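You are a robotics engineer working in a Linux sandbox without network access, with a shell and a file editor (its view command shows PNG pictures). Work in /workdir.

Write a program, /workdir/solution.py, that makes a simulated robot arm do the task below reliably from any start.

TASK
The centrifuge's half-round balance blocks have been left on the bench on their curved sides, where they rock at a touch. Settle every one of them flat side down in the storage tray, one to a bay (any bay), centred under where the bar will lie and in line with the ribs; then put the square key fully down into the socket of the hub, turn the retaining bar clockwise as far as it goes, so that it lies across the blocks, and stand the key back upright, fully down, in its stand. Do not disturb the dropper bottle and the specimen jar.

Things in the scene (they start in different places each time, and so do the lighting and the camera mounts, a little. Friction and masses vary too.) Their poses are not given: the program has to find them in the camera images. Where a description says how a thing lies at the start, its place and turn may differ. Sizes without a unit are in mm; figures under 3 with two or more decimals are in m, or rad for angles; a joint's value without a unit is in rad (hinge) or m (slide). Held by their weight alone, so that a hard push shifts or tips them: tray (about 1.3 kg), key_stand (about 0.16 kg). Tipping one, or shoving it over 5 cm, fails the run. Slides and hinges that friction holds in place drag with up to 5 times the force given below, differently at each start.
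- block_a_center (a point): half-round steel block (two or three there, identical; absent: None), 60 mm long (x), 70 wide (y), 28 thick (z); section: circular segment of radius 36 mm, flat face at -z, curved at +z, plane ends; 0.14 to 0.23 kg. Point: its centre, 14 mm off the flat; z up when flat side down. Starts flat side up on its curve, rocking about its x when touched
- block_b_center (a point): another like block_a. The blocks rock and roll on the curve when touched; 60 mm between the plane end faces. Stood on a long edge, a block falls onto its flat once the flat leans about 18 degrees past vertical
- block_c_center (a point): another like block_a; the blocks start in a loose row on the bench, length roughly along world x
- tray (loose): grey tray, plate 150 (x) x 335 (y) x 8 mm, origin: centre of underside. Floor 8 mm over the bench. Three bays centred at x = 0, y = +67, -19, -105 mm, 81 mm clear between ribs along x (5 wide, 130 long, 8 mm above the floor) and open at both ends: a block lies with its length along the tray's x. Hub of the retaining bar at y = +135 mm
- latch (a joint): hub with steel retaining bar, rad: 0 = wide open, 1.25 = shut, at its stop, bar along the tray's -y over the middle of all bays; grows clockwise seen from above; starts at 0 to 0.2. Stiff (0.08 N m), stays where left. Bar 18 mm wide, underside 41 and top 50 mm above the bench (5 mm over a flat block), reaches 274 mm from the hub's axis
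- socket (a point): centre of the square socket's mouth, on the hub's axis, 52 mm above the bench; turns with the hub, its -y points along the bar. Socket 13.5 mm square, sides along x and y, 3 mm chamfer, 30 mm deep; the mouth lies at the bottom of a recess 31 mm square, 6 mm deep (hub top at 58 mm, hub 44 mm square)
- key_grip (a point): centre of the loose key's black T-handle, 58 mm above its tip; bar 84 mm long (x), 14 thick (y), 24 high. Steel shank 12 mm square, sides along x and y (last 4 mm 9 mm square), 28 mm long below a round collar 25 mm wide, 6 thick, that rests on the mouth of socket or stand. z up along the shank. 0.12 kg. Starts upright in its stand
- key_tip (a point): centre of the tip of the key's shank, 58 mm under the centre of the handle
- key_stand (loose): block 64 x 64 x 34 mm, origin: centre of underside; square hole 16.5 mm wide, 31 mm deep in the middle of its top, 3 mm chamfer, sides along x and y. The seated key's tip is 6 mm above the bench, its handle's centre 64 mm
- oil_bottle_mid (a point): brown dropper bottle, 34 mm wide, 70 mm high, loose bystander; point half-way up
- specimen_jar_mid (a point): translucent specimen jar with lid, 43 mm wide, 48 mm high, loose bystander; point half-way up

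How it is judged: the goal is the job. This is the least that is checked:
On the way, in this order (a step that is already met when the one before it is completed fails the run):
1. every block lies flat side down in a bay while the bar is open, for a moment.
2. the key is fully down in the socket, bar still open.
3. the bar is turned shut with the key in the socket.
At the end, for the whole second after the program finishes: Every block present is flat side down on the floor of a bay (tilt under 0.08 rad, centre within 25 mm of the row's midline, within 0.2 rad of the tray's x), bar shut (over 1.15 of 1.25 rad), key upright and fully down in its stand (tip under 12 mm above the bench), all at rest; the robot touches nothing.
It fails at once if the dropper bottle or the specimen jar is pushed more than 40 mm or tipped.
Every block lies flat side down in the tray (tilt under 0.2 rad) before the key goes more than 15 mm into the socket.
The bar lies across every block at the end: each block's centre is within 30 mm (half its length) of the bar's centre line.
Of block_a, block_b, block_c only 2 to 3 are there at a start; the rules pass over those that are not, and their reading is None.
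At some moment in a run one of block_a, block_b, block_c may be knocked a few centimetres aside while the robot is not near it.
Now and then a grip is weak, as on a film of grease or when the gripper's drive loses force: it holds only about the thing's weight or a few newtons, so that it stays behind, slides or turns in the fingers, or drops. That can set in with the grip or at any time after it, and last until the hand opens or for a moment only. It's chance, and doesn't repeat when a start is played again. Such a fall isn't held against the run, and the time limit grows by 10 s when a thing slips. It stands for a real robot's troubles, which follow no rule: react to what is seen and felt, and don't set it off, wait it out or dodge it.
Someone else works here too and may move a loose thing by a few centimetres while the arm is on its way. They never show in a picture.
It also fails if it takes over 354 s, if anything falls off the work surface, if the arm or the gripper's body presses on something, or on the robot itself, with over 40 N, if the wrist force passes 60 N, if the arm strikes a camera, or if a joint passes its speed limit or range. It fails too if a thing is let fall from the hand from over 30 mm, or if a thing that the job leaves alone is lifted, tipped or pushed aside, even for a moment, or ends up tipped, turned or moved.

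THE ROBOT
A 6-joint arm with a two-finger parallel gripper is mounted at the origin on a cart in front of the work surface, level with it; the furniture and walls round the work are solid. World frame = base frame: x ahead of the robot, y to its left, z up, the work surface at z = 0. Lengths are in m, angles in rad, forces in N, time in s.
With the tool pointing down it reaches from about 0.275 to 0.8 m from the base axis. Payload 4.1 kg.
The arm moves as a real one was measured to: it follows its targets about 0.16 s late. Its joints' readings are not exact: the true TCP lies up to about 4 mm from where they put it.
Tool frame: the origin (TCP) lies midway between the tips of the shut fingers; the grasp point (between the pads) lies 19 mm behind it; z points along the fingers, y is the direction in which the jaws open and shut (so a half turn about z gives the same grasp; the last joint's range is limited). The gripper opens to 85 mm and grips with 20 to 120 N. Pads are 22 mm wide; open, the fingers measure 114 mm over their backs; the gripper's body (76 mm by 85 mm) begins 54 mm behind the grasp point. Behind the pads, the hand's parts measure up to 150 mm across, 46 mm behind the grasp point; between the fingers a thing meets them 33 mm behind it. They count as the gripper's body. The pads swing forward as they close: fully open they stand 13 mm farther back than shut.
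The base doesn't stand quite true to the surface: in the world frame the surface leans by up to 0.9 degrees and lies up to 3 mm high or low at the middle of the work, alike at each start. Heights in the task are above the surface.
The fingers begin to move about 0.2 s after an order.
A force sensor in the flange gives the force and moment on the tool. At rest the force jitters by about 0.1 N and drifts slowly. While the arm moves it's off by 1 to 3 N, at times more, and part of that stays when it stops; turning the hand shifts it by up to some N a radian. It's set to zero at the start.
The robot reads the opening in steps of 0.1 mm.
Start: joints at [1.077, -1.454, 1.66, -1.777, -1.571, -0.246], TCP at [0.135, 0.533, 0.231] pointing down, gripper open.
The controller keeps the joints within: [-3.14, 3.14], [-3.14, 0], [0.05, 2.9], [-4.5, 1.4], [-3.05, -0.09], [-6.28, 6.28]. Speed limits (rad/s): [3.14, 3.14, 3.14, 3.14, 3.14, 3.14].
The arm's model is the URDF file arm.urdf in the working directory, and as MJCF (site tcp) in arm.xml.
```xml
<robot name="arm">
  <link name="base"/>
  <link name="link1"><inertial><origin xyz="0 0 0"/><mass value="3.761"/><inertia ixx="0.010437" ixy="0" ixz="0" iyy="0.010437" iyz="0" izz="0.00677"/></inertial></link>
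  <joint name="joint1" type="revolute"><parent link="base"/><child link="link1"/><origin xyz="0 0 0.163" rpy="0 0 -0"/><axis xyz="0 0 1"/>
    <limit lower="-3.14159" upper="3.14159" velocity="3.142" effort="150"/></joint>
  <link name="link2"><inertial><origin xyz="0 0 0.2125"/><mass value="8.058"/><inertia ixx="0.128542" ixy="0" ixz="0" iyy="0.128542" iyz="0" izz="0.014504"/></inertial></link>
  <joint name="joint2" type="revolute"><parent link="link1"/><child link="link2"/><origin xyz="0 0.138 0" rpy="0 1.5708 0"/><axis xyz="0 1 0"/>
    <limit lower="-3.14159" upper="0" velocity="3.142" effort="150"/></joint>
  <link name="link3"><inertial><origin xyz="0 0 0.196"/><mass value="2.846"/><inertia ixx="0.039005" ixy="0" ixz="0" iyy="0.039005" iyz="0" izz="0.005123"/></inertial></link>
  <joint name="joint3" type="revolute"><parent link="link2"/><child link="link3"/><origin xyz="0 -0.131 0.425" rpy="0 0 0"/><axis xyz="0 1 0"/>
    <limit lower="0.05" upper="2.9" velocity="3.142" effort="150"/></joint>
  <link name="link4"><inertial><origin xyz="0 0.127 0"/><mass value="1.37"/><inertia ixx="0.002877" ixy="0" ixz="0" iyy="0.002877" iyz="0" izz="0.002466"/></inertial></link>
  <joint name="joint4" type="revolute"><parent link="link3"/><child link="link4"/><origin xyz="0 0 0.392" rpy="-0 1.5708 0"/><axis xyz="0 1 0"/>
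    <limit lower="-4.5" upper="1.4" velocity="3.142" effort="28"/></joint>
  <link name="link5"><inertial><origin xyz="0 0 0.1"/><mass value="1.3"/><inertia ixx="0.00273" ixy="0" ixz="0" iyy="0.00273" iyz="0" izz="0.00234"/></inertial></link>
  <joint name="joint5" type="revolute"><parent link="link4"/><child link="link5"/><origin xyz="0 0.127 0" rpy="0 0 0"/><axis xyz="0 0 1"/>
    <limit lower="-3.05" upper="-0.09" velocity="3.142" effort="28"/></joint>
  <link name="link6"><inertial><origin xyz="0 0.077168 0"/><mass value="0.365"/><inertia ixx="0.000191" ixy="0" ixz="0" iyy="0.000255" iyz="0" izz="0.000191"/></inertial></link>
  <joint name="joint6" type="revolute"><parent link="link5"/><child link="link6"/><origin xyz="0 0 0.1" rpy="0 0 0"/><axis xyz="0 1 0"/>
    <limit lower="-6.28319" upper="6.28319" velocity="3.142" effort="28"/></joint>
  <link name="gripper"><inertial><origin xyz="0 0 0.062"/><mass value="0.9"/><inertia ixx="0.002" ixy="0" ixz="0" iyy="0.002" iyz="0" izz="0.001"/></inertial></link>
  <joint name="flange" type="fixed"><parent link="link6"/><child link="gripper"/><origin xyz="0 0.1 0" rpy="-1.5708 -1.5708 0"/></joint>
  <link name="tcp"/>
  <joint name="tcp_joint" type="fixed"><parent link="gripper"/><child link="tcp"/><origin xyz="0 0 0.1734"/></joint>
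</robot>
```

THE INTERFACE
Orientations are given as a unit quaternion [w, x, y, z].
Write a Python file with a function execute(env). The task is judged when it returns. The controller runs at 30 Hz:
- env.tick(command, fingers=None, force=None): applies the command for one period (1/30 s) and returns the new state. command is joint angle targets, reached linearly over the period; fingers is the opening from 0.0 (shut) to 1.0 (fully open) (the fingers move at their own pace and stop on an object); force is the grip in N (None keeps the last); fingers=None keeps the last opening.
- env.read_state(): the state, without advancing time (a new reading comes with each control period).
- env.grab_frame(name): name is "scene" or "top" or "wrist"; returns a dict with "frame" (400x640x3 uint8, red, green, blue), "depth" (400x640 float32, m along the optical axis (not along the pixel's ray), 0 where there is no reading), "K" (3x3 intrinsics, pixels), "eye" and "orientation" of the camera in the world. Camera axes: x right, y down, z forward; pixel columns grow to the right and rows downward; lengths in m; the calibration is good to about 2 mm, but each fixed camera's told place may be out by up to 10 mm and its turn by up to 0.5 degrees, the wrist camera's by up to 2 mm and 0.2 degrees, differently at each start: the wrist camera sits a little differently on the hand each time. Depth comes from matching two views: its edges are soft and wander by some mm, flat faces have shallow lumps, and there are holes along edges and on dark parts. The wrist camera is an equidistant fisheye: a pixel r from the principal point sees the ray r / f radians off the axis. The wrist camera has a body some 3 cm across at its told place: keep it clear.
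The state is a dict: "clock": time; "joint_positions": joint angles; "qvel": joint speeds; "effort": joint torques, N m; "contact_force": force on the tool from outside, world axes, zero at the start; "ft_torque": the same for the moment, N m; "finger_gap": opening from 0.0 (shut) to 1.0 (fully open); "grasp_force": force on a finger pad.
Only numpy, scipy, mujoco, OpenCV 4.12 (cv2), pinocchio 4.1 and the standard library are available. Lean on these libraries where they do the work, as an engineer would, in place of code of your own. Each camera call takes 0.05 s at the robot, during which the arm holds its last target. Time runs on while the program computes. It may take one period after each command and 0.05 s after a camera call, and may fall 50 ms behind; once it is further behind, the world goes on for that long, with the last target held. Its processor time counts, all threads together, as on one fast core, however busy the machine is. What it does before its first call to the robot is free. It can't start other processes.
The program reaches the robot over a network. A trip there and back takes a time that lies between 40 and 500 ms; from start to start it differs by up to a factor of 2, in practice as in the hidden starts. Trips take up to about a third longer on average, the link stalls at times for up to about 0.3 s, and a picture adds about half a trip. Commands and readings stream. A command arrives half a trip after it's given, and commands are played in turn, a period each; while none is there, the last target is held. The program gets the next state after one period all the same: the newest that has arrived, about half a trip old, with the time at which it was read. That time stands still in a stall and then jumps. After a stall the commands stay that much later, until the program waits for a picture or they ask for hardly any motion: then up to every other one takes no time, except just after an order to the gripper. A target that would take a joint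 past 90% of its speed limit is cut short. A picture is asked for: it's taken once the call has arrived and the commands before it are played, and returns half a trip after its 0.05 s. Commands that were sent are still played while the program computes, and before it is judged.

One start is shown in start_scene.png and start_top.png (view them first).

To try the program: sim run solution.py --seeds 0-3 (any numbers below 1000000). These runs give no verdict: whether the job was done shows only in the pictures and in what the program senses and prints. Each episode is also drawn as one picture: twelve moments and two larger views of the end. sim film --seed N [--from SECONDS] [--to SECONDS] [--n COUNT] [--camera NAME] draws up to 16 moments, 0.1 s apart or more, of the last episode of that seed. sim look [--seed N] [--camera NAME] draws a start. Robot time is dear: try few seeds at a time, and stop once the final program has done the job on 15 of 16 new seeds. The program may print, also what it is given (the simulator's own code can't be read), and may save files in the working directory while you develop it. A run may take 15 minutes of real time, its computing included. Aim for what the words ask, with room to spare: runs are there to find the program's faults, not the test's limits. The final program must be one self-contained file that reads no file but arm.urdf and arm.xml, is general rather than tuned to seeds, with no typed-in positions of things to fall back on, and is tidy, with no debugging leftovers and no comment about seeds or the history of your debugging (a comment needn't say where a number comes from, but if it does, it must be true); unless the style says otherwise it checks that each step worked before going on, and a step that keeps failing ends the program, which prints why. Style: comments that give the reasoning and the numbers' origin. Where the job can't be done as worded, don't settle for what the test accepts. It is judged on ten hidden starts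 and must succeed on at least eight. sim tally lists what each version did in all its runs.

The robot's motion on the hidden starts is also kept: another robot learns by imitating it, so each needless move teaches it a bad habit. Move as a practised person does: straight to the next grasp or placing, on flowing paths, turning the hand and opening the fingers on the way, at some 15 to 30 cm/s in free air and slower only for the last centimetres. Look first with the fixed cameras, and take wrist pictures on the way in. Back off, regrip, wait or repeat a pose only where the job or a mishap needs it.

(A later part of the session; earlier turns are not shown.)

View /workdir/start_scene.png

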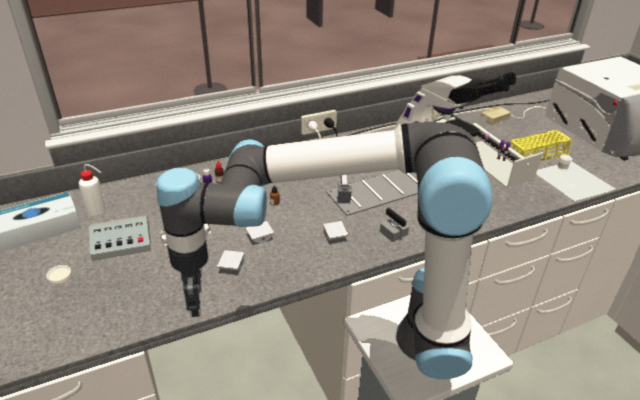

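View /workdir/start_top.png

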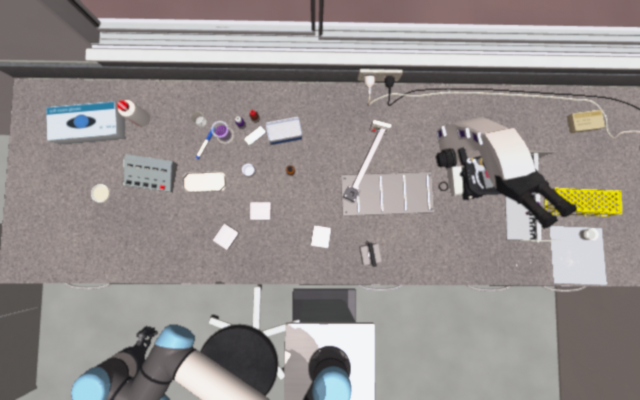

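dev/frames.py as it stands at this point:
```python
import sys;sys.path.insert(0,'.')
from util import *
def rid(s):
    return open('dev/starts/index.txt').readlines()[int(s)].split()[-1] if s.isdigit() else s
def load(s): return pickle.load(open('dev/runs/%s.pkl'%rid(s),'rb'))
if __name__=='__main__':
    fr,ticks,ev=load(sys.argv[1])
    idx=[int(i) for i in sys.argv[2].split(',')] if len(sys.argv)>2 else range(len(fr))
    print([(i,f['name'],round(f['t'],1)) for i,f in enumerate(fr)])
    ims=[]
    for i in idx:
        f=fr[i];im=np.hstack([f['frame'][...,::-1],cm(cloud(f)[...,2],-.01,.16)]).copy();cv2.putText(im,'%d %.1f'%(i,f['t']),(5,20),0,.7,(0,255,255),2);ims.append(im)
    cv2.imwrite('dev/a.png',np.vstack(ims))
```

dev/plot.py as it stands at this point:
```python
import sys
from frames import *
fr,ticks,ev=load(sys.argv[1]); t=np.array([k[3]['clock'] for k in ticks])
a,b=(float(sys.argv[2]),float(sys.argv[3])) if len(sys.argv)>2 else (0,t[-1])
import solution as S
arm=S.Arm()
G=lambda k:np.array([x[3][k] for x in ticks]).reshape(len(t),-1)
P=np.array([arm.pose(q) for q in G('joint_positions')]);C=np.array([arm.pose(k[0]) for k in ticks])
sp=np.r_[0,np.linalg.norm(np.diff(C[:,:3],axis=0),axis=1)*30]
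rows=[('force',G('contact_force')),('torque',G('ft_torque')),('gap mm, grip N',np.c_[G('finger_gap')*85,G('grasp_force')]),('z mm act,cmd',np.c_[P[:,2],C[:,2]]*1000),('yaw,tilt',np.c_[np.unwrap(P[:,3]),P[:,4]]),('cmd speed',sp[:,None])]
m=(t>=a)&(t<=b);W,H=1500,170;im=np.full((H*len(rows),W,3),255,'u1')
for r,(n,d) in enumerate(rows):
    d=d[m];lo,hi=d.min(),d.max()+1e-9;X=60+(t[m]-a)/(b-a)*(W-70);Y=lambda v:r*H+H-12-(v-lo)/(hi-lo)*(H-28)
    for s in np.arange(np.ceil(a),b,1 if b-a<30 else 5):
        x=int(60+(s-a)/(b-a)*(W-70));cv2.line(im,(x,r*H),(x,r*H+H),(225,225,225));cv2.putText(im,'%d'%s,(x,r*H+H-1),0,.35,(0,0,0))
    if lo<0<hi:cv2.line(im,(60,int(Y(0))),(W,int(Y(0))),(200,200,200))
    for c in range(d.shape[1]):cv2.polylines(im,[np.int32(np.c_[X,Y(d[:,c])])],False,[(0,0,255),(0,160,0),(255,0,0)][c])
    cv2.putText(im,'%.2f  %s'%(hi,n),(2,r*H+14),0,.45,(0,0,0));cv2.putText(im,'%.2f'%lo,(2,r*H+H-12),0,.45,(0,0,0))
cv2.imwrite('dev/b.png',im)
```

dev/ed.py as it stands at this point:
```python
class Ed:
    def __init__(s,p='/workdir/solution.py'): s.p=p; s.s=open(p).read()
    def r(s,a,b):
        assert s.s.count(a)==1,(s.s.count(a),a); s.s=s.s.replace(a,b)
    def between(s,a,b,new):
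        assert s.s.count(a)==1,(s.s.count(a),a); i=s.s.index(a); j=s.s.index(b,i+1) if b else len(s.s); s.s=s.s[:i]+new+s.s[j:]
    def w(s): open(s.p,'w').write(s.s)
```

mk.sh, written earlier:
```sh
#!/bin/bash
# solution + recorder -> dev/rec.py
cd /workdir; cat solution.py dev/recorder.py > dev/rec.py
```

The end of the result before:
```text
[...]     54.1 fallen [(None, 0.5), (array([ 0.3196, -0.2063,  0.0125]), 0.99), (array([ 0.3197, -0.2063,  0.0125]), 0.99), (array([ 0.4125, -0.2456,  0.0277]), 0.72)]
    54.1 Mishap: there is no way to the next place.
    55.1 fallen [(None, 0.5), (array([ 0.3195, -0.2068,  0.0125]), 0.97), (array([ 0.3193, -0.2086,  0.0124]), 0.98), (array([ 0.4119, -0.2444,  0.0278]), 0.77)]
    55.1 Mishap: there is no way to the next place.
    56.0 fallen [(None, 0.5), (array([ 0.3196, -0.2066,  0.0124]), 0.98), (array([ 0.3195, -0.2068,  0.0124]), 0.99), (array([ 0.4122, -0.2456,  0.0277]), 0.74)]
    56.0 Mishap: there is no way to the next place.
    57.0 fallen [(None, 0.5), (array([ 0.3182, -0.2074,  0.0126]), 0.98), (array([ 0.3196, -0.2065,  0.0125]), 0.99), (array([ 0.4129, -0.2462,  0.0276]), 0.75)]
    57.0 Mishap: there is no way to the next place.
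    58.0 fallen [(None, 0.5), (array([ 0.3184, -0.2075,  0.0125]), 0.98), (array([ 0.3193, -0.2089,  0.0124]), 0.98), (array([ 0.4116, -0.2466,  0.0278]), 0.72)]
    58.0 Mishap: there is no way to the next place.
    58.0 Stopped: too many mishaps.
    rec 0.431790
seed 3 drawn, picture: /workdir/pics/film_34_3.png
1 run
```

```bash
cd /workdir; python3 dev/frames.py 3 13,14,15; python3 dev/plot.py 3 38 53
```

View /workdir/dev/a.png

View /workdir/dev/b.png

```text
[(0, 'wrist', 0), (1, 'top', 0), (2, 'wrist', 2.5), (3, 'wrist', 8.7), (4, 'wrist', 13.2), (5, 'top', 14.9), (6, 'wrist', 15.3), (7, 'wrist', 17.4), (8, 'wrist', 23.6), (9, 'wrist', 27.8), (10, 'wrist', 29.7), (11, 'wrist', 31.6), (12, 'wrist', 36.5), (13, 'wrist', 38.2), (14, 'wrist', 46.2), (15, 'wrist', 53.1), (16, 'wrist', 54.1), (17, 'wrist', 55.1), (18, 'wrist', 56.0), (19, 'wrist', 57.0), (20, 'wrist', 58.0)]
```

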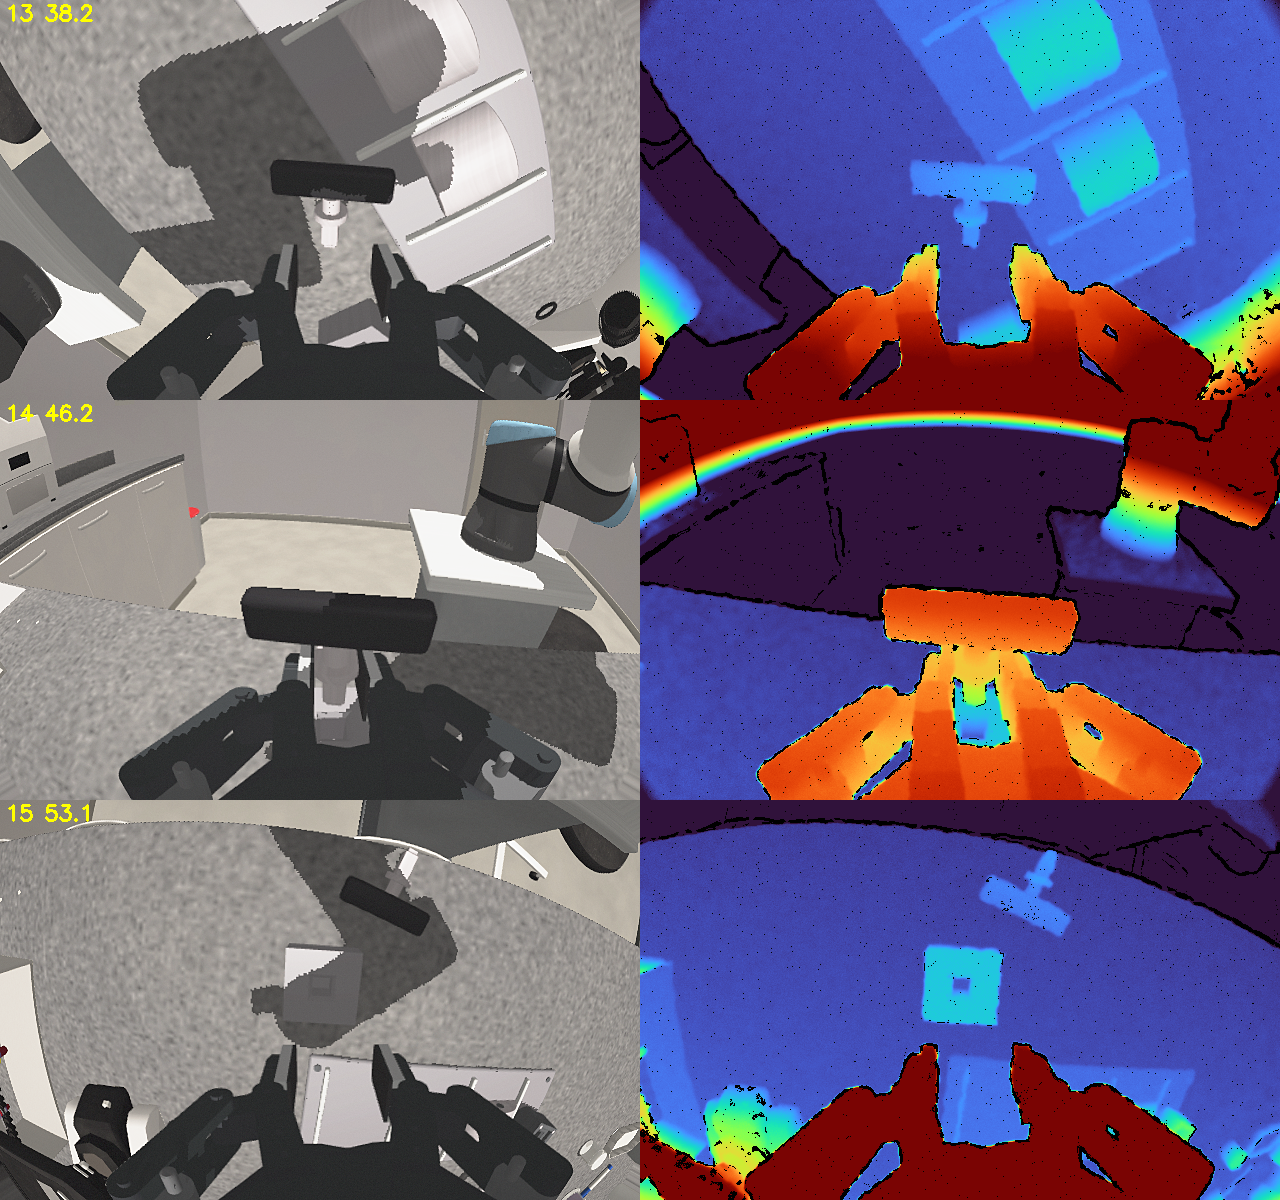

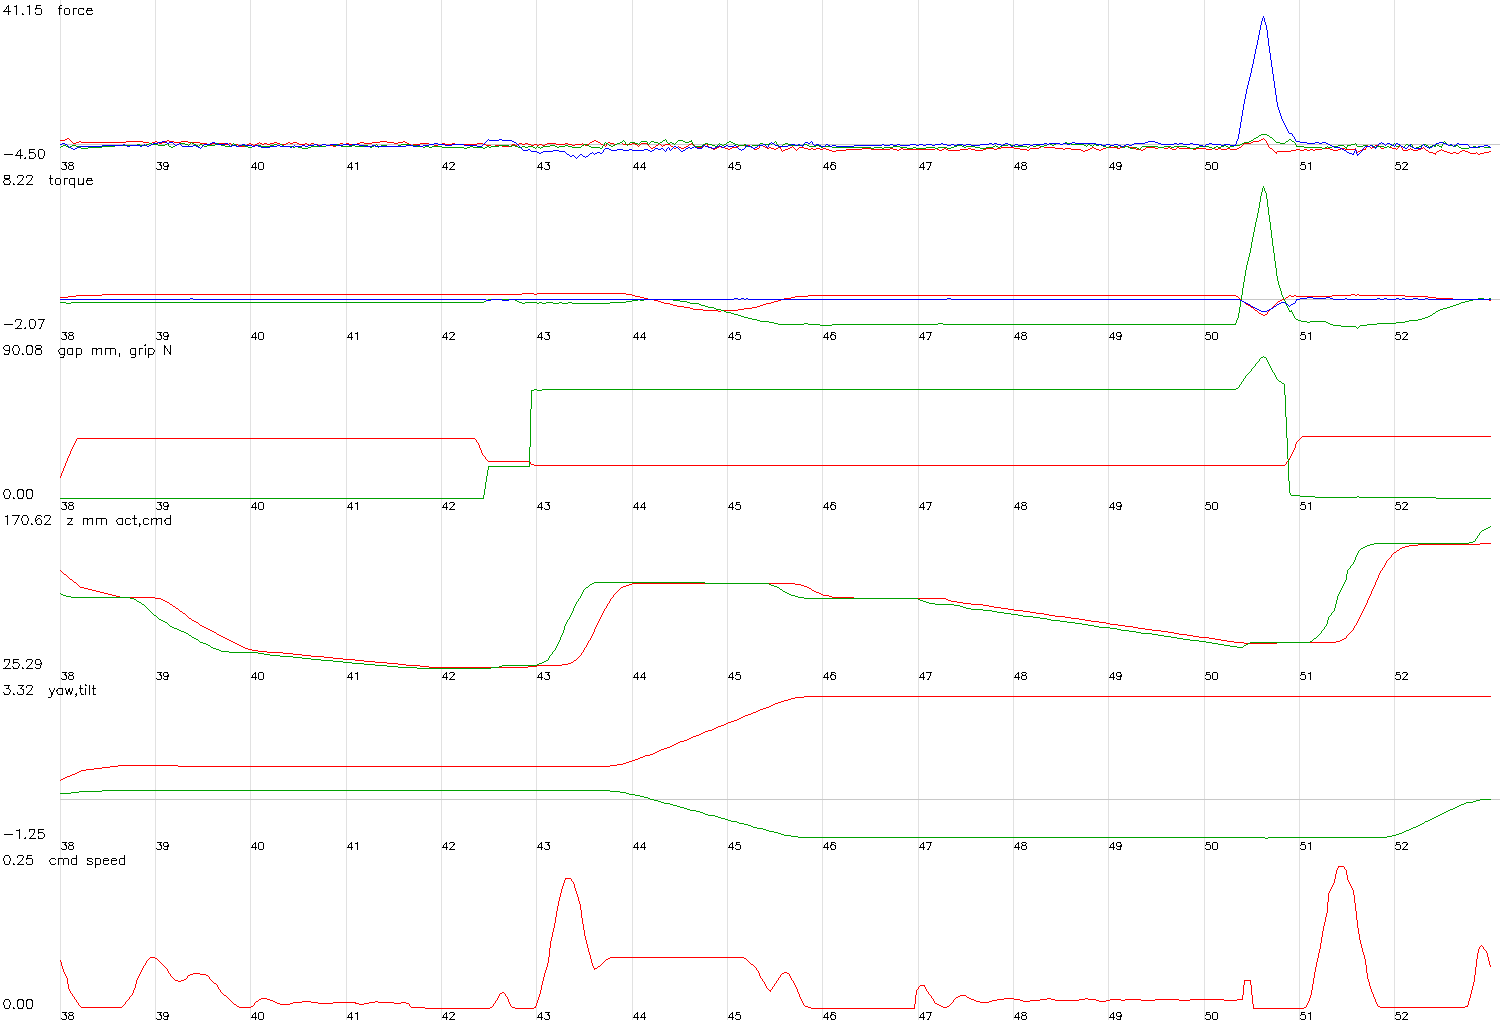

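```bash
cd /workdir; cat > dev/e11.py <<'E'
from ed import Ed
e=Ed()
e.r("found = [(None, 0.5)]","found = [(None, 0.85)]                              # a block passes for it with up to 0.77")
e.r("nearest(bearing(key.R[:, 2]), robot.pose[3]),","bearing(key.R[:, 2]),")
e.r('''        robot.wait(0.3)
        view, heights = robot.look()
        self.see_stand(view, heights, self.stand)
        held, share = fit_body(view, key.carried(pick, robot.pose))
''','''        robot.wait(0.3)
        held, share = fit_body(robot.look()[0], key.carried(pick, robot.pose))
''')
e.r('''        self.let_go_of_key()
        robot.move((robot.pose - 50 * MM''','''        robot.start_opening(JAW_SPAN)                       # wider than the handle, which is above the fingers
        robot.await_opening(JAW_SPAN - 2 * MM)
        robot.move((robot.pose - 50 * MM''')
e.r("8 * MM, 5, lambda left: 6 * MM)","8 * MM, 5)")
e.r('''        print("fallen",''','''        with suppress(Mishap):                              # later on the leaning hand will hide it
            self.see_stand(view, heights, self.stand)
        print("fallen",''')
e.r("from dataclasses","from contextlib import suppress\nfrom dataclasses")
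e.w()
E
python3 dev/e11.py; dev/mk.sh; (cat dev/rec.py; echo "PLAN={5:48}"; cat dev/inj_drop.py) > dev/inj.py; sim run dev/inj.py --seeds 3 | grep -v -E " (held|stowed|seen|plan) ";  (cat dev/rec.py; echo "PLAN={1:55,4:55}"; cat dev/inj_drop.py) > dev/inj.py; sim run dev/inj.py --seeds 8,12 | grep -v -E " (held|stowed|stand|key|in hand) "
```

```text
seed 3: ran (69.65 s, 1.07 s of it while the program computed)
  peaks (forces smoothed over 0.04 s; joint_speed as a share of its limit): {'wrist_N': 21.13, 'joint_speed': 0.69}; upsets: ['tray was moved 25 mm at 12.2 s', 'block_c knocked at 34.5 s']
  printed:
    8.7 landed flat [ 0.002  -0.0013] 0.0142 -0.0213
    15.3 laid [ 0.0002 -0.0002] 0.0221 0.0039 1.0
    23.6 landed flat [ 0.0009 -0.0053] 0.0141 -0.0116
    29.7 laid [-0.0002  0.0002] 0.0221 -0.0012 1.0
    31.6 key 0.0194 [ 0.   0.  -0.1]
    31.6 stand 0.1501 [ 0.    -0.002 -0.025]
    INJECT 34.525
    35.4 Mishap: the load slipped out of the fingers.
    36.5 stand 0.0589 [-0.002  0.002 -0.075]
    36.5 fallen [(None, 0.85), (array([ 0.4519, -0.1086,  0.0122]), 0.99), (array([ 0.396 , -0.282 ,  0.0165]), 0.0), (array([ 0.5787, -0.1136,  0.0325]), 0.71), (array([ 0.4319, -0.2333,  0.0281]), 0.63)]
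    38.6 stand 0.1714 [ 0.002  0.006 -0.025]
    38.6 fallen [(None, 0.85), (array([ 0.4544, -0.1074,  0.0127]), 0.99), (array([ 0.5875, -0.1152,  0.0196]), 0.8), (array([ 0.4274, -0.2281,  0.0279]), 0.75), (array([ 0.5893, -0.1138,  0.0346]), 0.76)]
    46.1 rescue [np.float64(2.579939423652645), np.float64(0.3928187320679698), np.float64(0.3761533903677783)] [ 0.4088 -0.2539  0.0942  0.1422 -1.2566] [ 0.0008 -0.0023 -0.0009] [-0.3257  0.0709  0.9428] 0.9392
    48.4 entered [-0.5301  1.8189  6.8596] 0.0069
    56.4 key 0.1742 [-0.01    0.042  -4.6416]
    56.4 Mishap: the key is not where it was expected.
    58.3 key 0.1645 [-0.01    0.04   -4.6416]
    58.3 Mishap: the key is not where it was expected.
    60.2 key 0.1645 [-0.01    0.04   -4.6416]
    60.2 Mishap: the key is not where it was expected.
    62.1 key 0.1871 [-0.012   0.04   -4.6916]
    62.1 Mishap: the key is not where it was expected.
    63.9 key 0.1758 [-0.01    0.042  -4.6666]
    63.9 Mishap: the key is not where it was expected.
    65.8 key 0.1806 [-0.01    0.042  -4.6666]
    65.8 Mishap: the key is not where it was expected.
    67.7 key 0.2097 [-0.01    0.042  -4.6666]
    67.7 Mishap: the key is not where it was expected.
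    67.7 Stopped: too many mishaps.
    rec 0.431790
seed 3 drawn, picture: /workdir/pics/film_35_3.png
1 run
seed 8: ran (66.94 s, 0.57 s of it while the program computed)
  peaks (forces smoothed over 0.04 s; joint_speed as a share of its limit): {'wrist_N': 16.98, 'joint_speed': 0.7}; upsets: ['block_b knocked at 21.0 s', 'tray was moved 16 mm at 21.1 s']
  printed:
    0.0 plan 0.4286 [0.37   0.263  0.023  1.5708 0.9076] [ 0.395   0.225   0.0434  1.5708 -1.2566]
    2.2 seen curve [ 0.0031 -0.0019 -0.0003] -0.0073 [ 0.0076  0.0322 -0.9995]
    INJECT 5.7167
    6.5 Mishap: the load slipped out of the fingers.
    8.7 plan 0.1827 [0.3852 0.2731 0.0228 1.4934 0.9076] [ 0.3842  0.2603  0.0431  1.4934 -1.2566]
    10.3 seen curve [-0.0023  0.005   0.0002] -0.0107 [ 0.0032  0.0986 -0.9951]
    16.7 landed flat [ 0.0003 -0.0079] 0.0139 -0.001
    INJECT 19.95
    20.9 Mishap: the load slipped out of the fingers.
    23.4 landed flat [0.001  0.0031] 0.0138 -1.4198
    30.2 laid [0.0003 0.0001] 0.0218 0.0099 1.0
    30.2 plan 0.4637 [ 0.5319  0.1847  0.023   2.6108 -1.117 ] [0.5207 0.1663 0.0434 2.6108 1.0472]
    32.4 seen curve [-0.0042 -0.0031 -0.0003] 0.0203 [-0.0047 -0.0285 -0.9996]
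    38.6 landed flat [-0.0042  0.0015] 0.014 -0.0015
    45.2 laid [ 0.0006 -0.0003] 0.0218 0.0055 0.9983
    51.5 bay 0.067 -0.001 0.0 0.0
    51.5 bay -0.019 -0.002 0.0 0.0
    51.5 hub [-0.0005 -0.0004] 1.0751
    55.0 seated [-2.4868  0.9127  8.5155] -0.0007
    57.6 turned True -0.2073 -0.1234 1.3626 0.4829 0.703
    58.2 hub [-0.0003 -0.    ] 0.0026
    63.8 seated [-2.098   2.1193 13.3721] -0.0004
    65.0 inspect [ 0.002   0.002  -0.0025] 0.0173
    65.0 bay 0.067 0.0033 0.0912 0.1062
    65.0 bay -0.019 -0.002 0.1103 0.1103
    rec 0.404764
seed 12: ran (94.47 s, 1.06 s of it while the program computed)
  peaks (forces smoothed over 0.04 s; joint_speed as a share of its limit): {'wrist_N': 21.03, 'joint_speed': 0.71}; upsets: ['block_a knocked at 24.3 s']
  printed:
    0.0 plan 0.2954 [ 0.535   0.423   0.0234  1.6508 -1.117 ] [0.534  0.411  0.0434 1.6508 1.0472]
    2.7 seen curve [ 0.0113 -0.004  -0.0012] -0.1509 [ 0.0148  0.0336 -0.9993]
    INJECT 6.0
    6.8 Mishap: the load slipped out of the fingers.
    8.9 plan 0.6109 [ 0.5209  0.1732  0.023   3.0908 -1.117 ] [0.5329 0.1739 0.0434 2.6981 1.0472]
    11.2 seen curve [ 0.0021 -0.0039 -0.0005] 0.0653 [ 0.0072  0.033  -0.9994]
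    17.5 landed flat [ 0.0032 -0.0037] 0.0137 0.1125
    INJECT 20.6917
    21.5 Mishap: the load slipped out of the fingers.
    22.6 plan 0.3861 [ 0.5417  0.3604  0.023   2.1308 -1.117 ] [0.5598 0.3214 0.0434 2.1308 1.0472]
    24.9 seen curve [-0.0002 -0.0062 -0.0007] 0.0433 [ 0.0072  0.0391 -0.9992]
    30.9 landed flat [-0.0044 -0.0027] 0.0137 0.1073
    37.6 laid [0.0001 0.0002] 0.0218 0.0071 1.0
    37.6 plan 0.4848 [ 0.4275  0.3386  0.0234  2.4508 -1.117 ] [0.4425 0.3219 0.0434 2.4508 1.0472]
    40.0 seen curve [ 0.0029 -0.0052 -0.0009] -0.0229 [ 0.0088  0.0359 -0.9993]
    46.0 landed flat [ 0.0064 -0.0035] 0.0138 -0.1958
    52.7 laid [-0.     -0.0005] 0.0218 -0.006 0.9983
    52.7 plan 4.0511 [ 0.4713  0.0021  0.023   1.2508 -1.117 ] [ 0.4254 -0.0106  0.0434  1.2508  1.0472]
    54.6 seen curve [ 0.0039 -0.0125 -0.0005] 0.015 [-0.0075 -0.0335 -0.9994]
    54.6 plan 4.1033 [ 0.4754 -0.0101  0.0225  1.2658 -1.117 ] [ 0.4293 -0.023   0.0429  1.2658  1.0472]
    57.4 Mishap: the load slipped out of the fingers.
    59.4 plan 4.0858 [ 0.4755 -0.0076  0.0226  1.2378 -1.117 ] [ 0.4297 -0.0206  0.0429  1.2378  1.0472]
    61.1 seen curve [ 0.0001 -0.002  -0.0001] -0.0287 [-0.009  -0.0338 -0.9994]
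    67.2 landed flat [ 0.0014 -0.0069] 0.0138 -0.1552
    72.7 laid [-0.     -0.0002] 0.0218 0.0044 0.9983
    78.8 bay 0.067 -0.001 0.0 0.0
    78.8 bay -0.105 -0.002 0.0 0.0
    78.8 bay -0.019 0.001 0.0 0.0
    78.8 hub [-0.0003 -0.0006] 1.1783
    82.3 seated None -0.0015
    84.9 turned True -0.2084 -0.1545 1.4969 0.4588 0.6533
    85.5 hub [ 0.0001 -0.    ] -0.0004
    91.4 seated None -0.0015
    92.5 inspect [0.     0.004  0.0075] 0.0185
    92.5 bay 0.067 0.002 0.0274 0.0274
    92.5 bay -0.105 -0.004 0.0303 0.0402
    92.5 bay -0.019 0.0 0.0163 0.0163
    rec 0.408367
seed 8 drawn, picture: /workdir/pics/film_37_8.png
seed 12 drawn, picture: /workdir/pics/film_37_12.png
2 run
```

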